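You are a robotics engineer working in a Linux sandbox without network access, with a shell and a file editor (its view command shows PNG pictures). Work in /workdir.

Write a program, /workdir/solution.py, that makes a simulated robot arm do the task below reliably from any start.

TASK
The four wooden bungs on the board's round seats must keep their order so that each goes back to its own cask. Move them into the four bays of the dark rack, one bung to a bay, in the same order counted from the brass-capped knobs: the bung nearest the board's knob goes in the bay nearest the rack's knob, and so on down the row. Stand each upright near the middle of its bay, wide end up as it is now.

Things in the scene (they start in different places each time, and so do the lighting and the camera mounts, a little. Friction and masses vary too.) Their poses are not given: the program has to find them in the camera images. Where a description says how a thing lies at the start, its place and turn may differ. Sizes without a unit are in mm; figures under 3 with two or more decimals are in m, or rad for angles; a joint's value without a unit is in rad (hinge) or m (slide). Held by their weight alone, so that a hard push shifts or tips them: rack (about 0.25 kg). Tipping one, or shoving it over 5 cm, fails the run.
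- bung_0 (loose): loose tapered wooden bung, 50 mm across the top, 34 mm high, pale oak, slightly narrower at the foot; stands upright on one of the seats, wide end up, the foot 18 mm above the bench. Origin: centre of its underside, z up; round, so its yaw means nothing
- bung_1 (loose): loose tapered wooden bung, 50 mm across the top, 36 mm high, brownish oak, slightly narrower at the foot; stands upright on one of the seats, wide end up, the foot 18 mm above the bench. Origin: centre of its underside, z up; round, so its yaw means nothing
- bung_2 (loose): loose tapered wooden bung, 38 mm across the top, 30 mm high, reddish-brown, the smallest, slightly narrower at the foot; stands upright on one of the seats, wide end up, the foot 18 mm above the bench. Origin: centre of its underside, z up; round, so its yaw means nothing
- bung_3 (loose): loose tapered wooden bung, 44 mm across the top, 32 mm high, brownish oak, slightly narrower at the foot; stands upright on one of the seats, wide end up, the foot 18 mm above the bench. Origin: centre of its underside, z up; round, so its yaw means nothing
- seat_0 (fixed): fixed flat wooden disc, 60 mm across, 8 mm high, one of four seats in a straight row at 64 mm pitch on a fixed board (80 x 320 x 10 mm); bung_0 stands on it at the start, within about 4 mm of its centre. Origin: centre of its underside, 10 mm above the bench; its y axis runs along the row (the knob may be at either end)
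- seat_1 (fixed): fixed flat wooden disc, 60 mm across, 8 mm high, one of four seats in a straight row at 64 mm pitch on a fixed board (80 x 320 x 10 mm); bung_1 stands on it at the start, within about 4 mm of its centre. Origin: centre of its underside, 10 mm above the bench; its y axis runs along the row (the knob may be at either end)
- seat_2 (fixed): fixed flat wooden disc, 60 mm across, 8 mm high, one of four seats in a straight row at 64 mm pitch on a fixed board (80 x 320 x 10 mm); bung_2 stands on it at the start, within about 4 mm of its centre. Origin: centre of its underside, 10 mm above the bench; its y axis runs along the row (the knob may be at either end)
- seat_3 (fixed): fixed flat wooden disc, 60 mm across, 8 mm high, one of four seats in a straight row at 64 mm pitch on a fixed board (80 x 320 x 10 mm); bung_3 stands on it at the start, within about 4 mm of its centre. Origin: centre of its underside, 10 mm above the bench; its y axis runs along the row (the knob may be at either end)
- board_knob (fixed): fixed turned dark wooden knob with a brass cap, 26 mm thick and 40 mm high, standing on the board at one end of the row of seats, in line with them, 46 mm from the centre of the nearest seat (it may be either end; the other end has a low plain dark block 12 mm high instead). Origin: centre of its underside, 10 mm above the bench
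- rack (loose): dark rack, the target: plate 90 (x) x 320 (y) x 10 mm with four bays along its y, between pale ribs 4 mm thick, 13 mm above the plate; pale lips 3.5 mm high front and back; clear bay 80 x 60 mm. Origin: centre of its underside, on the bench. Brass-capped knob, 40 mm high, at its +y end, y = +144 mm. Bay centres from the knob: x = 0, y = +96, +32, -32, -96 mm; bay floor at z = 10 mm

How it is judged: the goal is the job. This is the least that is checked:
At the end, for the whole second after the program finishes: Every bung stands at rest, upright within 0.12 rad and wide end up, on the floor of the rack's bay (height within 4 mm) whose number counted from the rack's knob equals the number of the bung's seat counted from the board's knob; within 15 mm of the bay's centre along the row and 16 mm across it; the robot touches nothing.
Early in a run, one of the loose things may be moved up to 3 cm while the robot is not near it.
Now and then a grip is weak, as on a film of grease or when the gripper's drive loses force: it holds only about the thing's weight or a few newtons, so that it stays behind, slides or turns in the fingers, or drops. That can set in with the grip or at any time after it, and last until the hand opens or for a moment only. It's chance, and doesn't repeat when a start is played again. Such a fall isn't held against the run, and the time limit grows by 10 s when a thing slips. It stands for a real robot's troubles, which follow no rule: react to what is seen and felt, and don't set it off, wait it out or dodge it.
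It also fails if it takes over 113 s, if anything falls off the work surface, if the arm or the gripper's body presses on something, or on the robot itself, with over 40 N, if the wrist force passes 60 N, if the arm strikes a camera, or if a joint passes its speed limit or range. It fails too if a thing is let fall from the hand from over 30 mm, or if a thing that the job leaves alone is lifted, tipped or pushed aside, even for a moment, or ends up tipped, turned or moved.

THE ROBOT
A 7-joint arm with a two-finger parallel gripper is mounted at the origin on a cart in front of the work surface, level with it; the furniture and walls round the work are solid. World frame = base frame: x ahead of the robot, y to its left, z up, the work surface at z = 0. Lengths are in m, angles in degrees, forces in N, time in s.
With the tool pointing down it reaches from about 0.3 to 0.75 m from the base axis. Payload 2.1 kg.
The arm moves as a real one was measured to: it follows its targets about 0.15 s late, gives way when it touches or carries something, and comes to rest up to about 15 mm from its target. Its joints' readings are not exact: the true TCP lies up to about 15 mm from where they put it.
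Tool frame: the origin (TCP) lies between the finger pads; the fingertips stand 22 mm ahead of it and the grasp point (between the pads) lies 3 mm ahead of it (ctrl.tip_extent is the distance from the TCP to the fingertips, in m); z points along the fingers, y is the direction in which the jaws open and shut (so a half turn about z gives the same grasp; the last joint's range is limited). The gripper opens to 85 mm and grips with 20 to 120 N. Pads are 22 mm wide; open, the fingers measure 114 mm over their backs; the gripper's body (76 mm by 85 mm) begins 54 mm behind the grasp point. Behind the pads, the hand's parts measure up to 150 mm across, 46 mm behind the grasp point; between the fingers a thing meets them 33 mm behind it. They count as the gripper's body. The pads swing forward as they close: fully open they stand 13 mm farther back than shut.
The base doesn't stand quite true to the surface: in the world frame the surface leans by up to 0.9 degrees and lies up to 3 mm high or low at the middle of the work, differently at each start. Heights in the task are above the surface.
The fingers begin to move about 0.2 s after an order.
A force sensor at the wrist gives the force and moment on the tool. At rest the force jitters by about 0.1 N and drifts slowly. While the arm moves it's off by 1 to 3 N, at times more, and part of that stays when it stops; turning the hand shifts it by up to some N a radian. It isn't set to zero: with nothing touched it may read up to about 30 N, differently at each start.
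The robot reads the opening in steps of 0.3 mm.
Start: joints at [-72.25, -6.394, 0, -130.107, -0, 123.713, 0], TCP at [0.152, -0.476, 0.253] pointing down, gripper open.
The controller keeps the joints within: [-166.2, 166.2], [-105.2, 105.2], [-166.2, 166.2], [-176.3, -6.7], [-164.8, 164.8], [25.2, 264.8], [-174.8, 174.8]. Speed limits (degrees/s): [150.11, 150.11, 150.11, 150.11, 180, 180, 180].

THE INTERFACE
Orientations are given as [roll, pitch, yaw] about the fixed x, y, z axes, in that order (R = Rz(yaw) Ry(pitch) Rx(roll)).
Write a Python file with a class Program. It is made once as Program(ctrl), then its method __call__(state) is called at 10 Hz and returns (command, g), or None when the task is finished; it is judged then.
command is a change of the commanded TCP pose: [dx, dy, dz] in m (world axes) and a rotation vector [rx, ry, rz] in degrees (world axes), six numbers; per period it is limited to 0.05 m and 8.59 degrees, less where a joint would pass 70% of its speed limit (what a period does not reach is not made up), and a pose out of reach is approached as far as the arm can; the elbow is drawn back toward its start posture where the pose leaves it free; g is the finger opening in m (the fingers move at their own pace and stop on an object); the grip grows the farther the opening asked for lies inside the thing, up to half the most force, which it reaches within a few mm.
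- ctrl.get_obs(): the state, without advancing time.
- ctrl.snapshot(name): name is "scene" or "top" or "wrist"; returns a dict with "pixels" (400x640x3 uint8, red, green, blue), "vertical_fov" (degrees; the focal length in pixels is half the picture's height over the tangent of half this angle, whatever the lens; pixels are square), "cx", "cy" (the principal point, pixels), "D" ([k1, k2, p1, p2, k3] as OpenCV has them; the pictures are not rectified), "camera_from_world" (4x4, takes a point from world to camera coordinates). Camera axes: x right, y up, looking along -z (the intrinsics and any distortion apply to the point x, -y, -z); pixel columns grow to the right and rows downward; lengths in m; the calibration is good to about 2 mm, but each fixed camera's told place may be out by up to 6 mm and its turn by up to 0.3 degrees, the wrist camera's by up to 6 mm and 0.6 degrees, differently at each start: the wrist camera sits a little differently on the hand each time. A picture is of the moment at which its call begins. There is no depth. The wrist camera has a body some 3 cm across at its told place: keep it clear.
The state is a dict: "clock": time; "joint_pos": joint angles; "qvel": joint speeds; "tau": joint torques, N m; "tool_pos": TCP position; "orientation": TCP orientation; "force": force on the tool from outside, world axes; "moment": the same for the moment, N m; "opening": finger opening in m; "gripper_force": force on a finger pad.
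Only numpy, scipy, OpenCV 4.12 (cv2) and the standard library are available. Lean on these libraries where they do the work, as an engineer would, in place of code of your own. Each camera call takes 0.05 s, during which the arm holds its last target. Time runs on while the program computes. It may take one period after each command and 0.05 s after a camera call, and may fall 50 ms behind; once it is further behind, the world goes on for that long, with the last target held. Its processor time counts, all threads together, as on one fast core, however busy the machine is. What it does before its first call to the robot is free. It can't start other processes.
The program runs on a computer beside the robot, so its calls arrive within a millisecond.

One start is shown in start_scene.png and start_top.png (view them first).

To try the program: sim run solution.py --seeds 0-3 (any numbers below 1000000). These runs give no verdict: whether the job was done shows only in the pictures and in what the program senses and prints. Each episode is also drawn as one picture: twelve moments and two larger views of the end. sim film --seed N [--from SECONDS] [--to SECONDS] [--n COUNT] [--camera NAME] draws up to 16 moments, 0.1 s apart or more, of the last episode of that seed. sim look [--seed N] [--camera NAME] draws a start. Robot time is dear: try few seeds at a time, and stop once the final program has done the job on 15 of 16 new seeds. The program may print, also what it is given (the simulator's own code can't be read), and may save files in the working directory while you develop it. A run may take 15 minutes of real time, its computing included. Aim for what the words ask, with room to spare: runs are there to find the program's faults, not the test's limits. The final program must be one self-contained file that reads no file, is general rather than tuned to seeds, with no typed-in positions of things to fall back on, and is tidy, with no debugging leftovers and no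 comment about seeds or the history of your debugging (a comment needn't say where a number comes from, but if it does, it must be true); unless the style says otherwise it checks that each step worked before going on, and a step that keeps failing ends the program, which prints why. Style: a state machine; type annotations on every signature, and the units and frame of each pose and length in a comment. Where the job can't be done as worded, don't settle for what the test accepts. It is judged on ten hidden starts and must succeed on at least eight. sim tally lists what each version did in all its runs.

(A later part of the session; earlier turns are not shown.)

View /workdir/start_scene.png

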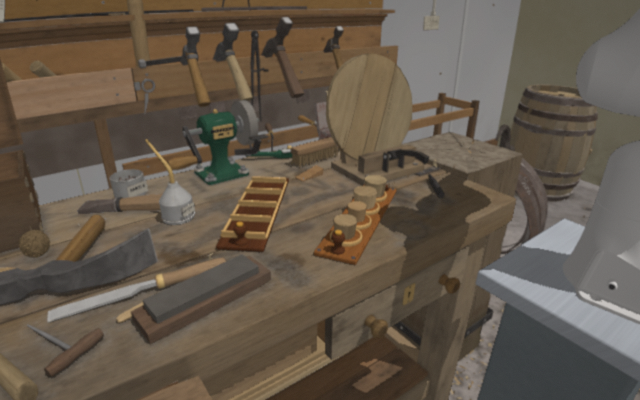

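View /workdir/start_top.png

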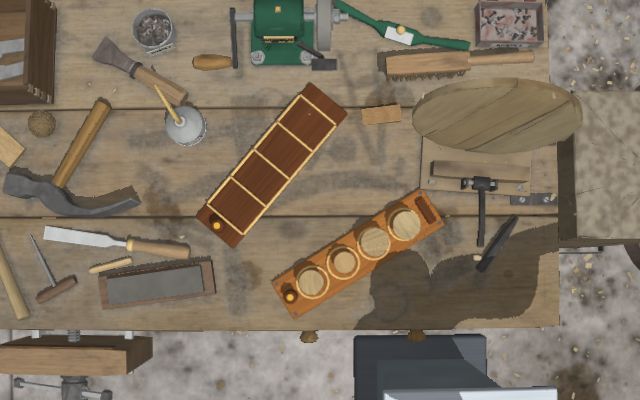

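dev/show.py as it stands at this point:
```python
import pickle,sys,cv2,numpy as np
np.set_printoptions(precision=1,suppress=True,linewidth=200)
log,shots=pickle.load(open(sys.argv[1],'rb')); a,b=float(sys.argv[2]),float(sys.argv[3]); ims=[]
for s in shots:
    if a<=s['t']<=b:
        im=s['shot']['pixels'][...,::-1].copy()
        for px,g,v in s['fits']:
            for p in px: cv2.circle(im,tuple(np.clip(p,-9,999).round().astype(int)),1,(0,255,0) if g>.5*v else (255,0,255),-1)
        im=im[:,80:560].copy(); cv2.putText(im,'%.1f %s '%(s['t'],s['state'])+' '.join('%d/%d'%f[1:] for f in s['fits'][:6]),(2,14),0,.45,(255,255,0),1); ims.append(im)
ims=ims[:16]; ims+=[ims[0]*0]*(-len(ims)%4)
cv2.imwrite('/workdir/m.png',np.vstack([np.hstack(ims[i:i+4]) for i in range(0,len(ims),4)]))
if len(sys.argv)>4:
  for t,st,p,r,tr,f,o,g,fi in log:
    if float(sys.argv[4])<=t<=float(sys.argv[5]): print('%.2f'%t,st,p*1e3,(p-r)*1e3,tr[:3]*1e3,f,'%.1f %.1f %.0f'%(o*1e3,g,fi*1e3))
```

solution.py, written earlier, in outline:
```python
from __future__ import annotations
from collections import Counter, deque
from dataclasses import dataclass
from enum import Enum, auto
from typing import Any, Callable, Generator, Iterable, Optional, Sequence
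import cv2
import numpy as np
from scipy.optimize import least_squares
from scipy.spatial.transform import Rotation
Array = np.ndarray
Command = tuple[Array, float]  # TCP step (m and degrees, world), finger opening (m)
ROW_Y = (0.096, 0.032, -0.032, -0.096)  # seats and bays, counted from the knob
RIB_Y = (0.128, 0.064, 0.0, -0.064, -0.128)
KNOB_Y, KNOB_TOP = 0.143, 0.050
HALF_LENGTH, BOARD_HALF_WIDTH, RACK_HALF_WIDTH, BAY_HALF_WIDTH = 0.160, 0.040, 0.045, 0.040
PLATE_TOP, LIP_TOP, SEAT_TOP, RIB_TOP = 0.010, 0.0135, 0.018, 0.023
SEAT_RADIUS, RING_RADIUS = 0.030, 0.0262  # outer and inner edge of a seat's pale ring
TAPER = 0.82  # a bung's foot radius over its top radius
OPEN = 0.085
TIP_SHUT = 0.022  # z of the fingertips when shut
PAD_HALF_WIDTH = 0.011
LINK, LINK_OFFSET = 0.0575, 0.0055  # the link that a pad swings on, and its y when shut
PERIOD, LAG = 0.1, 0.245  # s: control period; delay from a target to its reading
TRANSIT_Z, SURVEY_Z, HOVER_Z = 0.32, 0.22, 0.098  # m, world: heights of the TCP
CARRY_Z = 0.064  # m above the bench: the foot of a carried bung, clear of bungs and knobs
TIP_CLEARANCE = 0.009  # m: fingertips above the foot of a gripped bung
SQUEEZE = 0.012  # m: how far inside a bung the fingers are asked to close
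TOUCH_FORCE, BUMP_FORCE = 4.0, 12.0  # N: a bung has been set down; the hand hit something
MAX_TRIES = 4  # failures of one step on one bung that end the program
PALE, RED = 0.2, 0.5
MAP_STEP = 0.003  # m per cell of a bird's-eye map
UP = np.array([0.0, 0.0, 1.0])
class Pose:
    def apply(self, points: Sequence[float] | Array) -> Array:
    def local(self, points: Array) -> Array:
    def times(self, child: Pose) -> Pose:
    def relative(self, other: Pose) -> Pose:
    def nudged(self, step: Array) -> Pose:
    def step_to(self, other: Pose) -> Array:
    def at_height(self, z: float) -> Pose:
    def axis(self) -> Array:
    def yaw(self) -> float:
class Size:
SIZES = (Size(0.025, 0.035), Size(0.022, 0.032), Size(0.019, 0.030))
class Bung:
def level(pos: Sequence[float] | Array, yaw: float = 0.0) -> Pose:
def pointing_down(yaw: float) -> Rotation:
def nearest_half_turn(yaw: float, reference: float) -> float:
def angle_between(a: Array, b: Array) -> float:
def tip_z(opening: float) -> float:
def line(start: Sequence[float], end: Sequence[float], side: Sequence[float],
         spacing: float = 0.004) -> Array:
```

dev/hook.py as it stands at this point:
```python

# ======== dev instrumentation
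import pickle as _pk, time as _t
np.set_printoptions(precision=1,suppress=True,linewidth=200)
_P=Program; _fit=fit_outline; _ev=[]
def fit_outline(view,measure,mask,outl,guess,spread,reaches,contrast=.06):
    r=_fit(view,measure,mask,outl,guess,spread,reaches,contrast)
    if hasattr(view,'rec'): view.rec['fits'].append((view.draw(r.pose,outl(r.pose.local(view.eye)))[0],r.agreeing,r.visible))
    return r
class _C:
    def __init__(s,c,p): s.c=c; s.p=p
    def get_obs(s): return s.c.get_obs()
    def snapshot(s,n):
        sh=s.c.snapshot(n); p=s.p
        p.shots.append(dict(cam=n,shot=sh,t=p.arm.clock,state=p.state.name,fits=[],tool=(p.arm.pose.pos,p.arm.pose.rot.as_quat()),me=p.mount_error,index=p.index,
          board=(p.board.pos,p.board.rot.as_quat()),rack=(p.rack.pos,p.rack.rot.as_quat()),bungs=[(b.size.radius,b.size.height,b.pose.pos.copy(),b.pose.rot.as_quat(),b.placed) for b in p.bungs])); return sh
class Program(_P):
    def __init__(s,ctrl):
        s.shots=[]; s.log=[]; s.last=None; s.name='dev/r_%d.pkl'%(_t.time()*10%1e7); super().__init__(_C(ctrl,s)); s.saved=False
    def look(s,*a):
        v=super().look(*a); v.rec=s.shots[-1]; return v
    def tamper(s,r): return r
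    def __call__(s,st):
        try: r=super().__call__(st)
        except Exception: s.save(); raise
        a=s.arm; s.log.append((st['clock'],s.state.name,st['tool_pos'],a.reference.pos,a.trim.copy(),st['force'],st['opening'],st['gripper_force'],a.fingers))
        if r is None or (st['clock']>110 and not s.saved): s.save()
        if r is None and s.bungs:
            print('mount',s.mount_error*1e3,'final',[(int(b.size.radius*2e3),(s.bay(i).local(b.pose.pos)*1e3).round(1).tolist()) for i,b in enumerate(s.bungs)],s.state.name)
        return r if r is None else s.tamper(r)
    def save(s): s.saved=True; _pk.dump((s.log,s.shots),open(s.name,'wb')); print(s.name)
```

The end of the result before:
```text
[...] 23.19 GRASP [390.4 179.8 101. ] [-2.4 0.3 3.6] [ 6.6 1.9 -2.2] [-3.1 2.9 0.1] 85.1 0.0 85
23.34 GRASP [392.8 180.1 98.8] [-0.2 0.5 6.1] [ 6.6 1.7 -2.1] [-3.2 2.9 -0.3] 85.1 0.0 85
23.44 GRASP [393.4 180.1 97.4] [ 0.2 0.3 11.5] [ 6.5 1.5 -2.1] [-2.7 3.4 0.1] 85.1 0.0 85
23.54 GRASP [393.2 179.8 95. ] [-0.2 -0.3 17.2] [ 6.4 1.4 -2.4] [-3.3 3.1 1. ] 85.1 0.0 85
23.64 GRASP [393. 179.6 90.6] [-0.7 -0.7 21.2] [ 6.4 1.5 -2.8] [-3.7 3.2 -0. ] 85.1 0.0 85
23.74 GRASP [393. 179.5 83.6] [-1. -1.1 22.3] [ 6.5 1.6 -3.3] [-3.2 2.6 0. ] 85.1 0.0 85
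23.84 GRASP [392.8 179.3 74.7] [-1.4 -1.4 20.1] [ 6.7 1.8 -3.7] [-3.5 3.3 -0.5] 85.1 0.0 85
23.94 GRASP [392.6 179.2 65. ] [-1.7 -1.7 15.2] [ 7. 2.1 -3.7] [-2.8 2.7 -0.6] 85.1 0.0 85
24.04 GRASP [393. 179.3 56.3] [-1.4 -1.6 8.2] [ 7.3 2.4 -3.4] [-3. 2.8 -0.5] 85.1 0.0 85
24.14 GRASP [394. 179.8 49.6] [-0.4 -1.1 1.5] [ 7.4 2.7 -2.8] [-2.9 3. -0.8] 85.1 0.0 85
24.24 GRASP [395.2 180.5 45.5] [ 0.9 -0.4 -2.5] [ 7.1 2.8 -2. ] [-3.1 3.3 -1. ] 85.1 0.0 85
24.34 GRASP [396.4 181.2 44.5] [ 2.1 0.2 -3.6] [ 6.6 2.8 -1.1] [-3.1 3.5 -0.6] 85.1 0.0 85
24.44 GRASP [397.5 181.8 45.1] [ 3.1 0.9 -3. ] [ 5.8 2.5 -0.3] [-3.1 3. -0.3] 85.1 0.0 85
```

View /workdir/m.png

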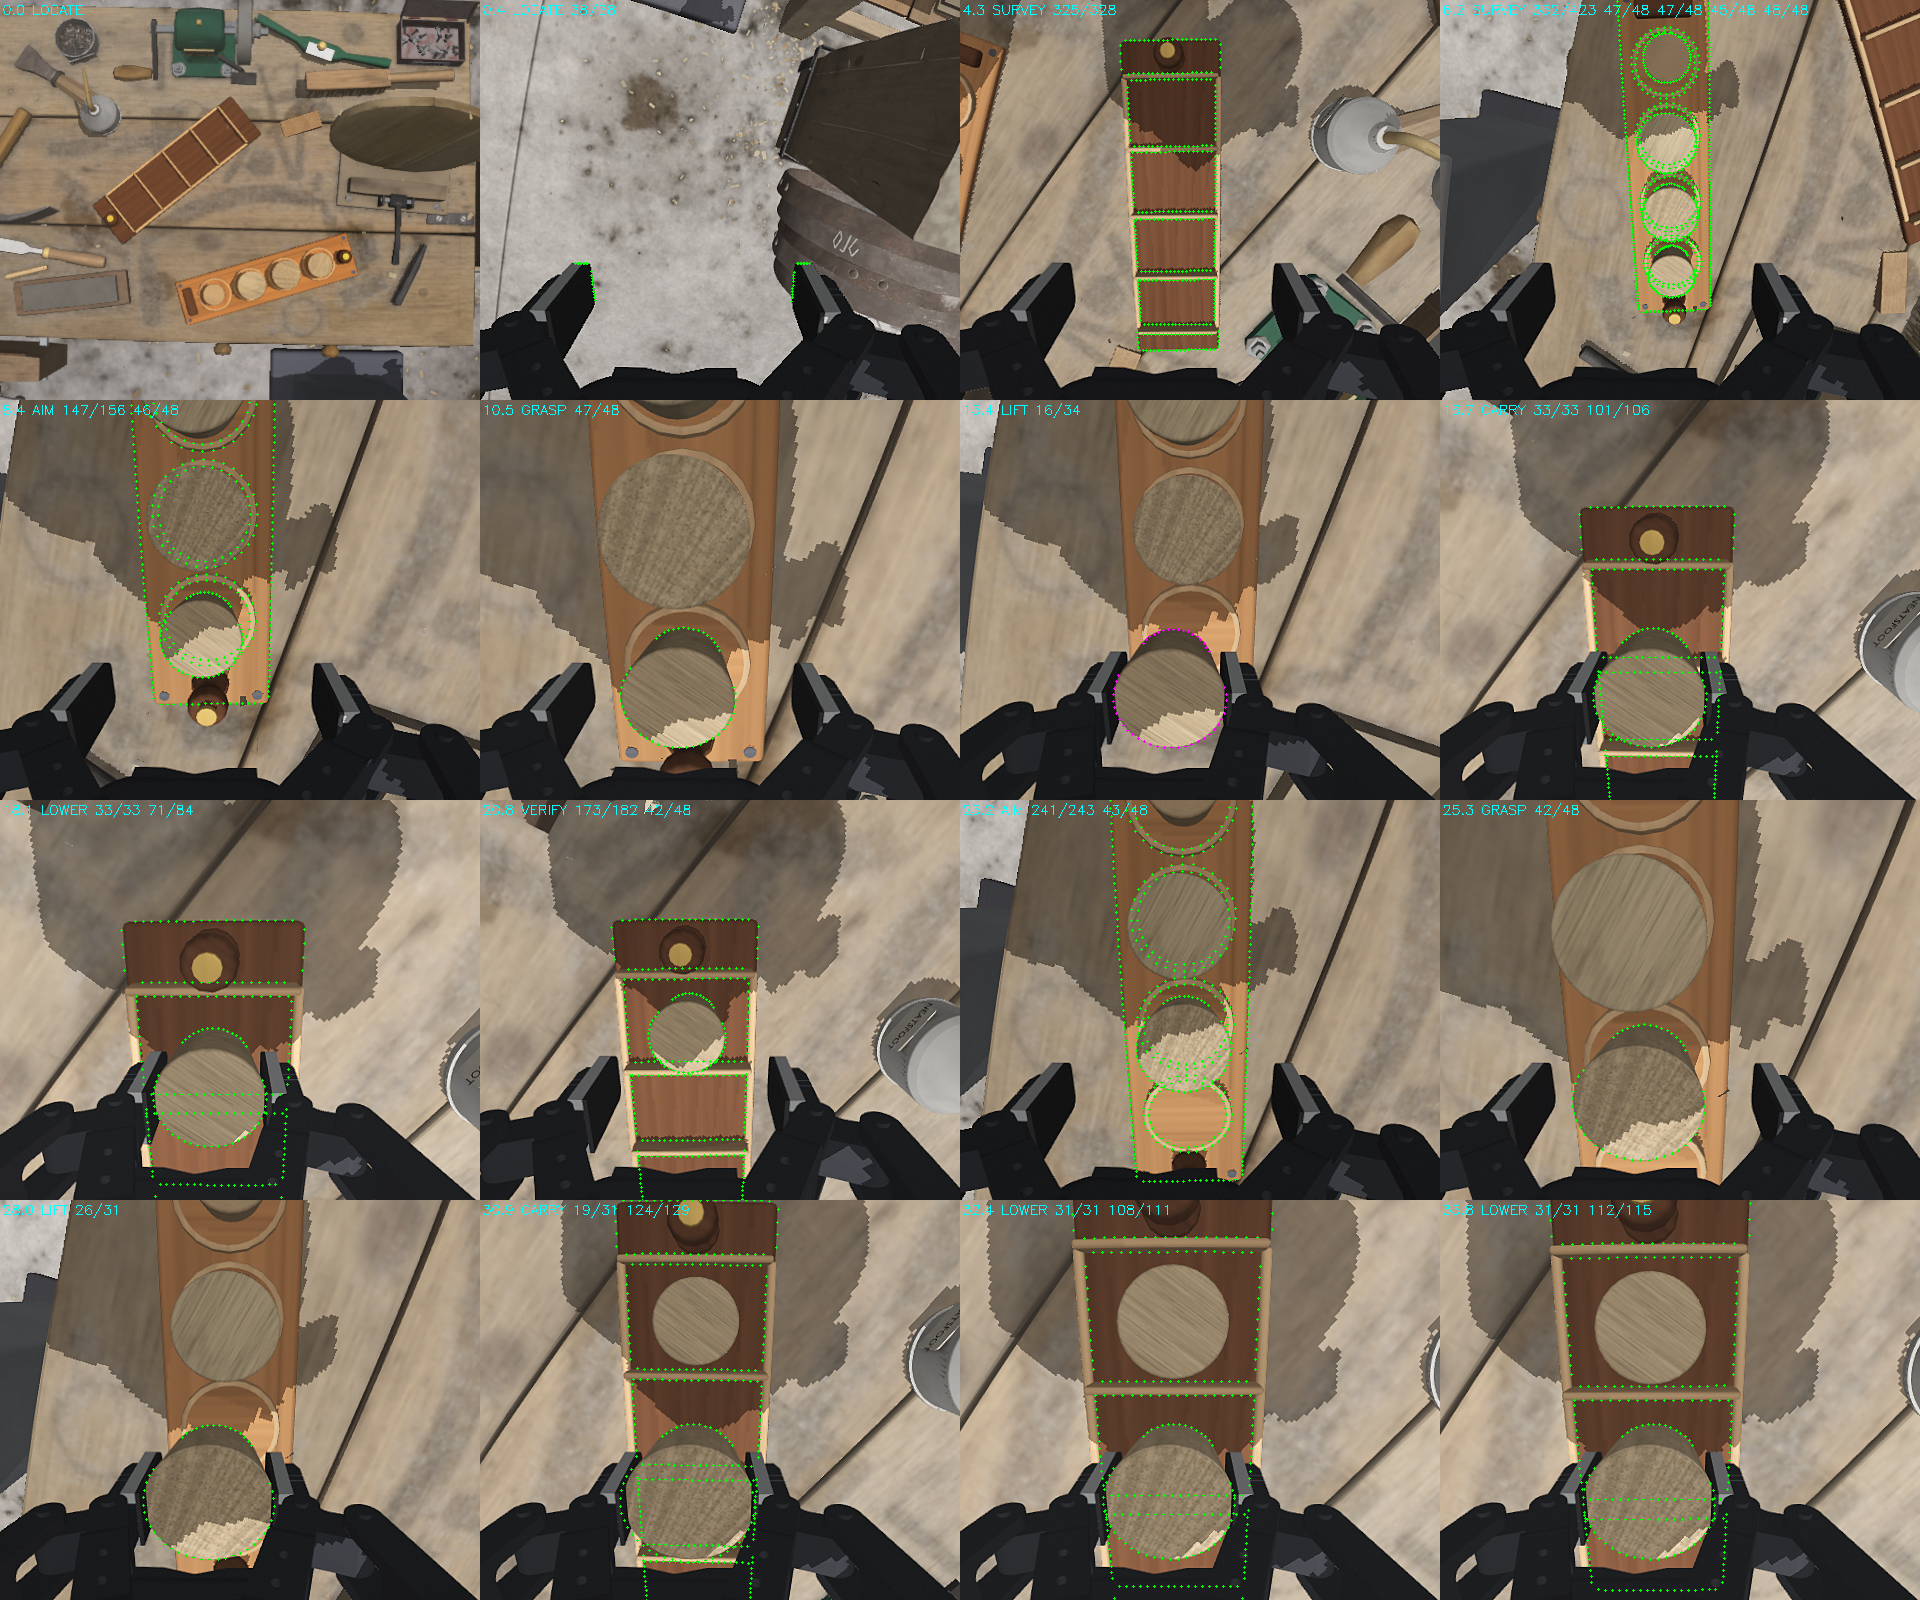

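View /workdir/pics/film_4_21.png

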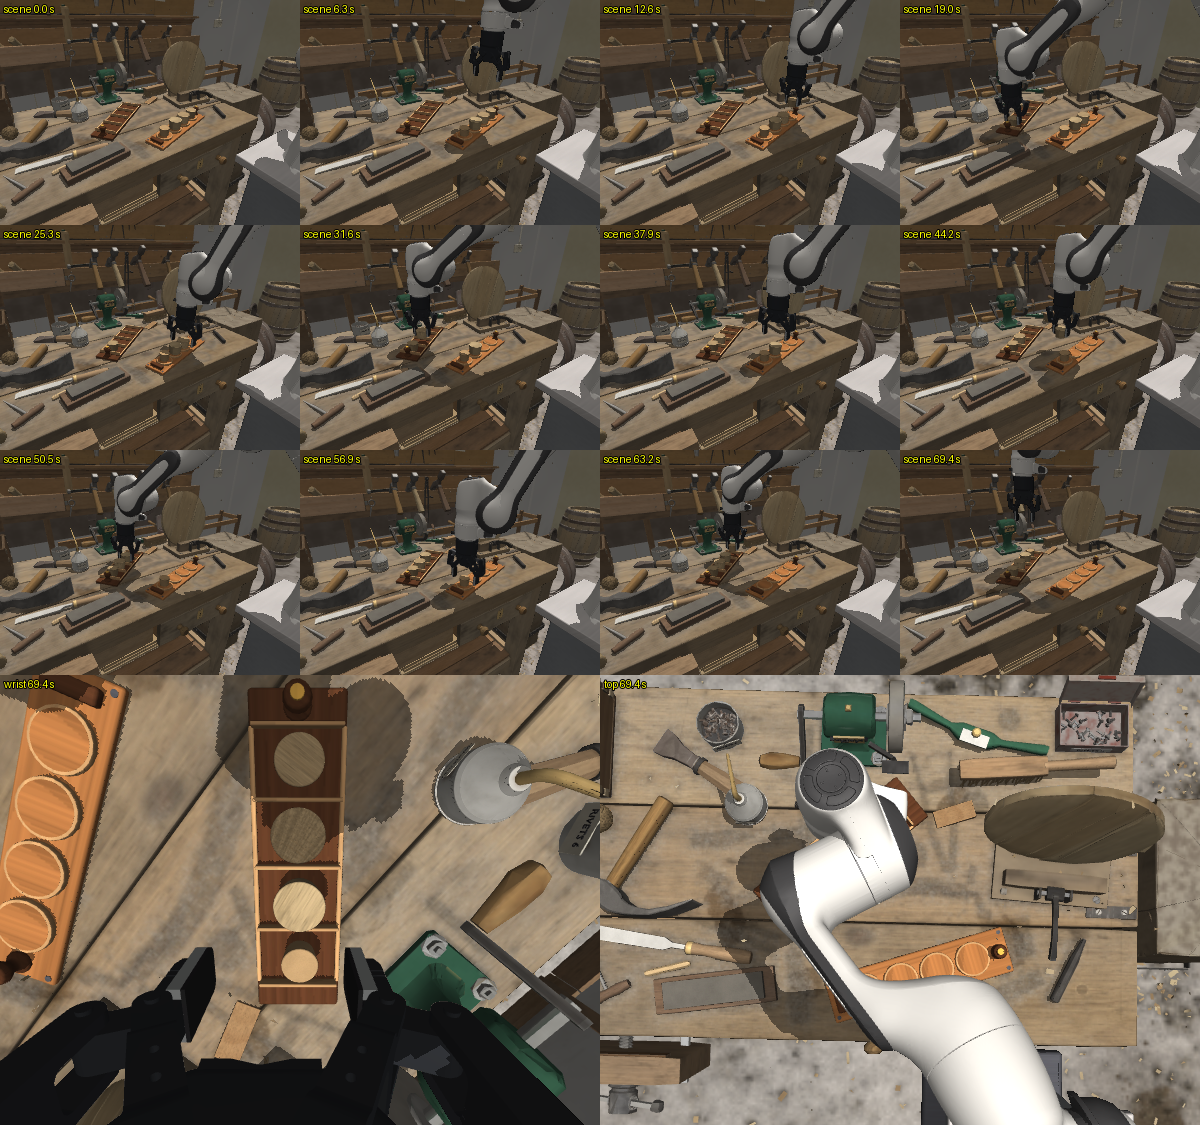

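```bash
cd /workdir; cat > dev/grips.py <<'E'
import pickle,sys,numpy as np,itertools
for f in sys.argv[1:]:
    log,shots=pickle.load(open(f,'rb')); print(f)
    for k,g in itertools.groupby(log,lambda l:l[1] in('LIFT','CARRY','LOWER')):
        if k:
            g=list(g); s='';last=None
            for l in g:
                if last is None or abs(l[7]-last[7])>3 or abs(l[6]-last[6])>.001: s+=' | %.1f %s z%.0f o%.1f F%.1f'%(l[0],l[1][:2],l[2][2]*1e3,l[6]*1e3,l[7]); last=l
            print('  ',s,'| end %.1f'%g[-1][0])
E
sim run devsol.py --seeds 17,25,29,22; python3 dev/grips.py dev/r_*.pkl
```

```text
seed 17: ran (63.14 s, 0.59 s of it while the program computed)
  peaks (forces smoothed over 0.04 s; joint_speed as a share of its limit): {'wrist_N': 6.77, 'joint_speed': 0.37}
  printed:
    61.7 s: all four bungs stand in their bays
    dev/r_2237643.pkl
    mount [-1.8 -1.3 -5.2] final [(50, [0.9, -0.7, -0.4]), (50, [1.4, -1.5, -0.3]), (38, [2.4, -0.1, -0.2]), (44, [1.1, -0.1, -0.1])] DONE
seed 25: ran (61.27 s, 0.62 s of it while the program computed)
  peaks (forces smoothed over 0.04 s; joint_speed as a share of its limit): {'wrist_N': 7.19, 'joint_speed': 0.38}
  printed:
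    59.9 s: all four bungs stand in their bays
    dev/r_2237642.pkl
    mount [-4.6  4.4 -0.2] final [(50, [2.1, -2.3, -0.1]), (38, [2.2, -0.2, -0.1]), (50, [1.3, 0.6, -0.0]), (44, [0.4, -0.4, -0.0])] DONE
seed 29: ran (62.27 s, 0.62 s of it while the program computed)
  peaks (forces smoothed over 0.04 s; joint_speed as a share of its limit): {'wrist_N': 6.95, 'joint_speed': 0.37}
  printed:
    60.9 s: all four bungs stand in their bays
    dev/r_2237642.pkl
    mount [-0.4  5.6 -2.4] final [(50, [0.9, -1.0, -0.3]), (50, [2.3, -1.2, -0.2]), (38, [2.2, 0.4, -0.0]), (44, [1.1, 0.0, -0.1])] DONE
seed 22: ran (62.35 s, 0.6 s of it while the program computed)
  peaks (forces smoothed over 0.04 s; joint_speed as a share of its limit): {'wrist_N': 8.31, 'joint_speed': 0.36}
  printed:
    15.1 s, CARRY, bung 1: the rack has moved
    60.9 s: all four bungs stand in their bays
    dev/r_2237642.pkl
    mount [-0.1  3.   1.8] final [(44, [1.5, -0.7, -0.2]), (50, [1.0, -0.9, -0.2]), (50, [2.3, -0.8, -0.0]), (38, [0.4, -0.0, -0.0])] DONE
seed 17 drawn, picture: /workdir/pics/film_8_17.png
seed 22 drawn, picture: /workdir/pics/film_8_22.png
seed 25 drawn, picture: /workdir/pics/film_8_25.png
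seed 29 drawn, picture: /workdir/pics/film_8_29.png
4 run
dev/r_2236489.pkl
    | 11.7 LI z51 o40.3 F60.4 | 11.8 LI z50 o41.7 F17.5 | 11.9 LI z51 o41.7 F13.8 | end 19.3
    | 26.4 LI z49 o46.4 F61.3 | end 35.1
    | 41.8 LI z51 o46.4 F61.3 | end 50.4
    | 57.7 LI z52 o35.9 F59.8 | end 65.2
dev/r_2237642.pkl
    | 10.9 LI z44 o40.7 F60.4 | end 19.0
    | 24.7 LI z45 o45.8 F61.2 | end 31.8
    | 38.8 LI z44 o46.4 F61.3 | 38.9 LI z44 o46.8 F46.4 | 39.0 LI z44 o48.1 F9.5 | 39.1 LI z46 o48.1 F3.9 | 39.2 LI z54 o47.8 F9.3 | end 45.6
    | 51.5 LI z48 o35.9 F59.8 | 52.5 CA z90 o37.6 F3.9 | 53.0 CA z87 o35.9 F59.8 | end 58.2
dev/r_2237643.pkl
    | 10.1 LI z47 o46.4 F61.3 | end 18.1
    | 24.9 LI z49 o46.4 F61.3 | 25.1 LI z49 o48.1 F8.3 | end 31.1
    | 38.1 LI z49 o35.9 F59.8 | end 44.1
    | 51.4 LI z48 o40.3 F60.4 | end 59.0
```

```bash
cd /workdir; sed -i "s|s.name='dev/r_%d.pkl'%(_t.time()\*10%1e7)|s.name='dev/r_%d_%04x.pkl'%(_t.time()%1e5,np.random.default_rng().integers(65536))|" dev/hook.py; mkdir -p dev/old; mv dev/r_* dev/old
cat > dev/drop.py <<'E'
_Q=Program
class Program(_Q):
    rng=np.random.default_rng(); count=0; when=None
    def tamper(s,r):
        if s.state==State.CARRY:
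            if s.when is None: s.when=s.arm.clock+s.rng.uniform(0,1.5)
            if 0<s.arm.clock-s.when<.25: return r[0],2*s.bung.size.radius+.002
        else: s.when=None
        return r
    def search(s):
        a=s.arm; a.fingers=OPEN; p=Pose(a.pose.pos,a.reference.rot); print('drop at',p.pos*1e3)
        yield from a.go(p.at_height(.2),.2,.01); s.look()
        yield from a.go(Pose(p.apply([.09,0,0]),p.rot).at_height(.2),.2,.01); s.look(); s.ctrl.snapshot('scene')
        s.bung.placed=True
        return State.CHOOSE
    def inspect(s):
        yield from s.arm.go(Pose(np.array([.4,-.1,.32]),s.arm.reference.rot),.3,.01); s.ctrl.snapshot('top')
        return State.DONE
E
cat solution.py dev/hook.py dev/drop.py > devsol.py; sim run devsol.py --seeds 1,2,6,13
cat > dev/t6.py <<'E'
import pickle,glob,cv2,numpy as np
rows=[]
for f in sorted(glob.glob('dev/r_*.pkl')):
    log,shots=pickle.load(open(f,'rb')); S=[s for s in shots if s['state']=='SEARCH' and s['cam']=='wrist'][::2]
    ims=[s['shot']['pixels'][:,100:500,::-1] for s in S][:4]; ims+=[np.zeros((400,400,3),np.uint8)]*(4-len(ims)); ims.append(cv2.resize(shots[-1]['shot']['pixels'][50:350,170:470,::-1],(400,400)))
    rows.append(np.hstack(ims)); print(f)
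cv2.imwrite('m.png',np.vstack(rows))
E
python3 dev/t6.py
```

View /workdir/m.png

```text
seed 1: ran (44.87 s, 0.67 s of it while the program computed)
  peaks (forces smoothed over 0.04 s; joint_speed as a share of its limit): {'wrist_N': 5.64, 'joint_speed': 0.35}
  printed:
    5.4 s, SURVEY, bung 1: a seat shows no bung
    17.0 s, CARRY, bung 1: the bung was dropped
    drop at [408.9 332.5  94.3]
    21.3 s, AIM, bung 2: the bung has moved
    21.9 s, AIM, bung 2: the bung isn't where it was
    drop at [589.1 336.1  97.6]
    30.6 s, CARRY, bung 3: the bung was dropped
    drop at [500.3 240.4  97.7]
    39.6 s, CARRY, bung 4: the bung was dropped
    drop at [528.  368.6  90.5]
    dev/r_23891_86f9.pkl
    mount [-4.9  3.9 -0.8] final [(50, [-3.2, 1.3, 56.8]), (50, [127.0, -63.0, 6.4]), (38, [-5.0, -0.1, 56.3]), (50, [105.0, 133.7, 52.9])] DONE
seed 2: ran (46.15 s, 0.5 s of it while the program computed)
  peaks (forces smoothed over 0.04 s; joint_speed as a share of its limit): {'wrist_N': 18.78, 'joint_speed': 0.37}
  printed:
    12.8 s, CARRY, bung 1: the bung was dropped
    drop at [456.3 341.1  92.7]
    22.6 s, CARRY, bung 2: the bung was dropped
    drop at [515.8 302.4  91.1]
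    31.9 s, CARRY, bung 3: the bung was dropped
    drop at [507.6 212.2  95.6]
    41.1 s, CARRY, bung 4: the bung was dropped
    drop at [546.1 162.6  92. ]
    dev/r_23891_cc5a.pkl
    mount [0.  5.3 1.2] final [(50, [-15.1, 2.7, 56.2]), (38, [5.7, -2.0, 51.2]), (44, [-57.1, -2.5, 56.0]), (50, [-59.1, -0.7, 55.1])] DONE
seed 6: ran (48.48 s, 0.53 s of it while the program computed)
  peaks (forces smoothed over 0.04 s; joint_speed as a share of its limit): {'wrist_N': 5.42, 'joint_speed': 0.7}
  printed:
    13.1 s, CARRY, bung 1: the bung was dropped
    drop at [553.  408.9  92.7]
    21.8 s, CARRY, bung 2: the bung was dropped
    drop at [506.8 267.1 103.4]
    32.7 s, CARRY, bung 3: the bung was dropped
    drop at [648.3 316.7  92.2]
    43.2 s, CARRY, bung 4: the bung was dropped
    drop at [683.6 262.7  86.2]
    dev/r_23891_2a5d.pkl
    mount [ 0.9  2.4 -4.9] final [(50, [0.9, 2.0, 54.3]), (44, [-129.4, -5.6, 62.8]), (50, [6.2, -3.8, 48.9]), (38, [-5.1, 1.6, 51.1])] DONE
seed 13: ran (49.48 s, 0.53 s of it while the program computed)
  peaks (forces smoothed over 0.04 s; joint_speed as a share of its limit): {'wrist_N': 5.55, 'joint_speed': 0.37}
  printed:
    12.8 s, CARRY, bung 1: the bung was dropped
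    drop at [449.9 392.4  83.8]
    22.6 s, CARRY, bung 2: the bung was dropped
    drop at [413.5 251.   97.2]
    34.0 s, CARRY, bung 3: the bung was dropped
    drop at [453.7 201.3  95.3]
    44.6 s, CARRY, bung 4: the bung was dropped
    drop at [489.8 148.5  98.3]
    dev/r_23892_eb40.pkl
    mount [ 2.1  2.  -2.8] final [(50, [112.6, 23.6, 46.4]), (50, [-2.8, -1.2, 57.2]), (38, [-2.8, -0.2, 56.2]), (44, [-7.7, -0.6, 57.1])] DONE
seed 1 drawn, picture: /workdir/pics/film_12_1.png
seed 2 drawn, picture: /workdir/pics/film_12_2.png
seed 6 drawn, picture: /workdir/pics/film_12_6.png
seed 13 drawn, picture: /workdir/pics/film_12_13.png
4 run
dev/r_23891_2a5d.pkl
dev/r_23891_86f9.pkl
dev/r_23891_cc5a.pkl
dev/r_23892_eb40.pkl
```

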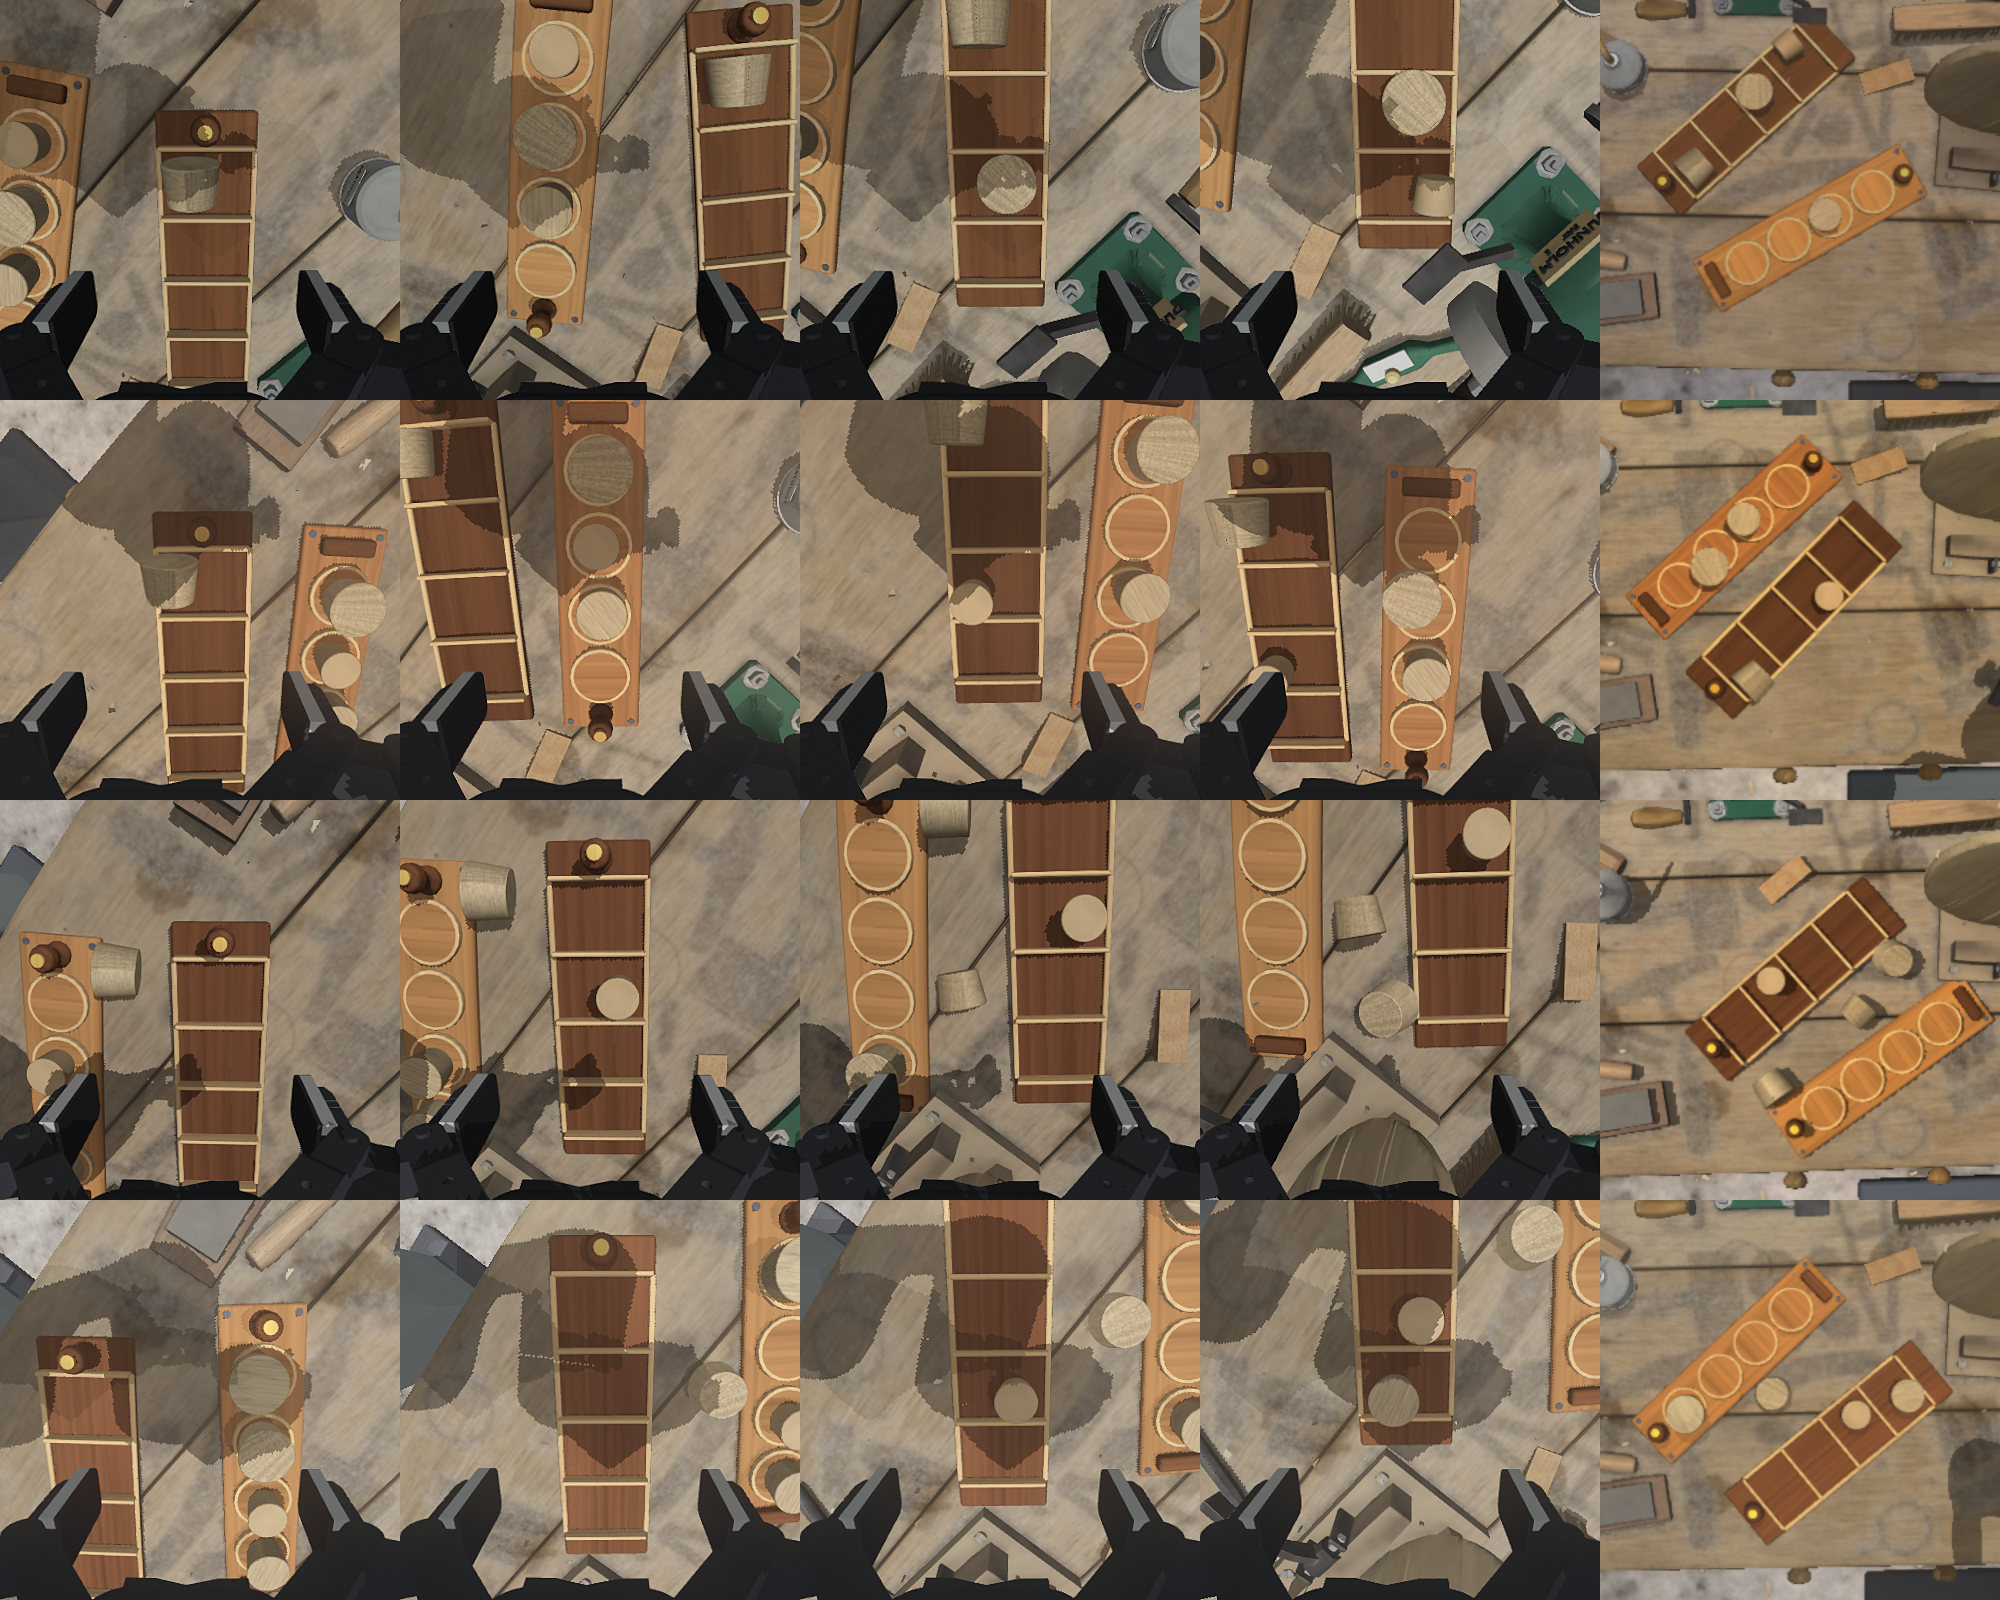

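```bash
cd /workdir; mkdir -p dev/drops; mv dev/r_* dev/drops; python3 dev/show.py dev/drops/r_23891_86f9.pkl 4 22; cat > dev/t7.py <<'E'
import pickle,glob,sys; sys.path.insert(0,'.')
from solution import *
np.set_printoptions(precision=3,suppress=True,linewidth=200)
def P(t): return Pose(t[0],Rotation.from_quat(t[1]))
for f in sorted(glob.glob('dev/drops/r_*.pkl')+glob.glob('dev/old/r_*.pkl')):
    log,shots=pickle.load(open(f,'rb')); s=[s for s in shots if s['state']=='AIM'][0]; sv=[s for s in shots if s['state']=='SURVEY'][-1]; v=View(sv['shot'],sv['me']); B=P(s['board'])
    def m(c,h): 
        px=v.project(plane_grid(c,h,.001,c[2])); return np.array([np.median(sample(v.redness,px)),np.median(sample(v.warmth,px))])
    print(f,'bench',m(B.apply([.06,0,0]),.01),m(B.apply([-.06,0,0]),.01),'board',m(B.apply([.034,.064,.01]),.002),'bungs',*[(int(b[0]*2e3),m(b[2]+[0,0,b[1]],.008)) for b in s['bungs']])
E
python3 dev/t7.py
```

View /workdir/m.png

```text
dev/drops/r_23891_2a5d.pkl bench [0.115 0.304] [0.094 0.244] board [0.287 0.713] bungs (50, array([0.083, 0.279], dtype=float32)) (44, array([0.108, 0.329], dtype=float32)) (50, array([0.108, 0.327], dtype=float32)) (38, array([0.133, 0.374], dtype=float32))
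dev/drops/r_23891_86f9.pkl bench [0.135 0.308] [0.11  0.255] board [0.362 0.789] bungs (50, array([0.11 , 0.328], dtype=float32)) (44, array([0.133, 0.372], dtype=float32)) (38, array([0.192, 0.478], dtype=float32)) (50, array([0.166, 0.428], dtype=float32))
dev/drops/r_23891_cc5a.pkl bench [0.109 0.282] [0.11  0.275] board [0.289 0.712] bungs (50, array([0.091, 0.283], dtype=float32)) (38, array([0.134, 0.367], dtype=float32)) (44, array([0.113, 0.328], dtype=float32)) (50, array([0.133, 0.369], dtype=float32))
dev/drops/r_23892_eb40.pkl bench [0.086 0.209] [0.104 0.252] board [0.278 0.658] bungs (50, array([0.099, 0.302], dtype=float32)) (50, array([0.123, 0.343], dtype=float32)) (38, array([0.146, 0.385], dtype=float32)) (44, array([0.102, 0.3  ], dtype=float32))
dev/old/r_2236489.pkl bench [0.104 0.261] [0.108 0.274] board [0.295 0.69 ] bungs (44, array([0.107, 0.307], dtype=float32)) (50, array([0.106, 0.305], dtype=float32)) (50, array([0.085, 0.264], dtype=float32)) (38, array([0.161, 0.416], dtype=float32))
dev/old/r_2237642.pkl bench [0.106 0.261] [0.134 0.323] board [0.364 0.792] bungs (44, array([0.125, 0.361], dtype=float32)) (50, array([0.126, 0.361], dtype=float32)) (50, array([0.118, 0.354], dtype=float32)) (38, array([0.169, 0.447], dtype=float32))
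dev/old/r_2237643.pkl bench [0.144 0.376] [0.139 0.356] board [0.314 0.76 ] bungs (50, array([0.128, 0.379], dtype=float32)) (50, array([0.109, 0.344], dtype=float32)) (38, array([0.148, 0.417], dtype=float32)) (44, array([0.129, 0.381], dtype=float32))
```

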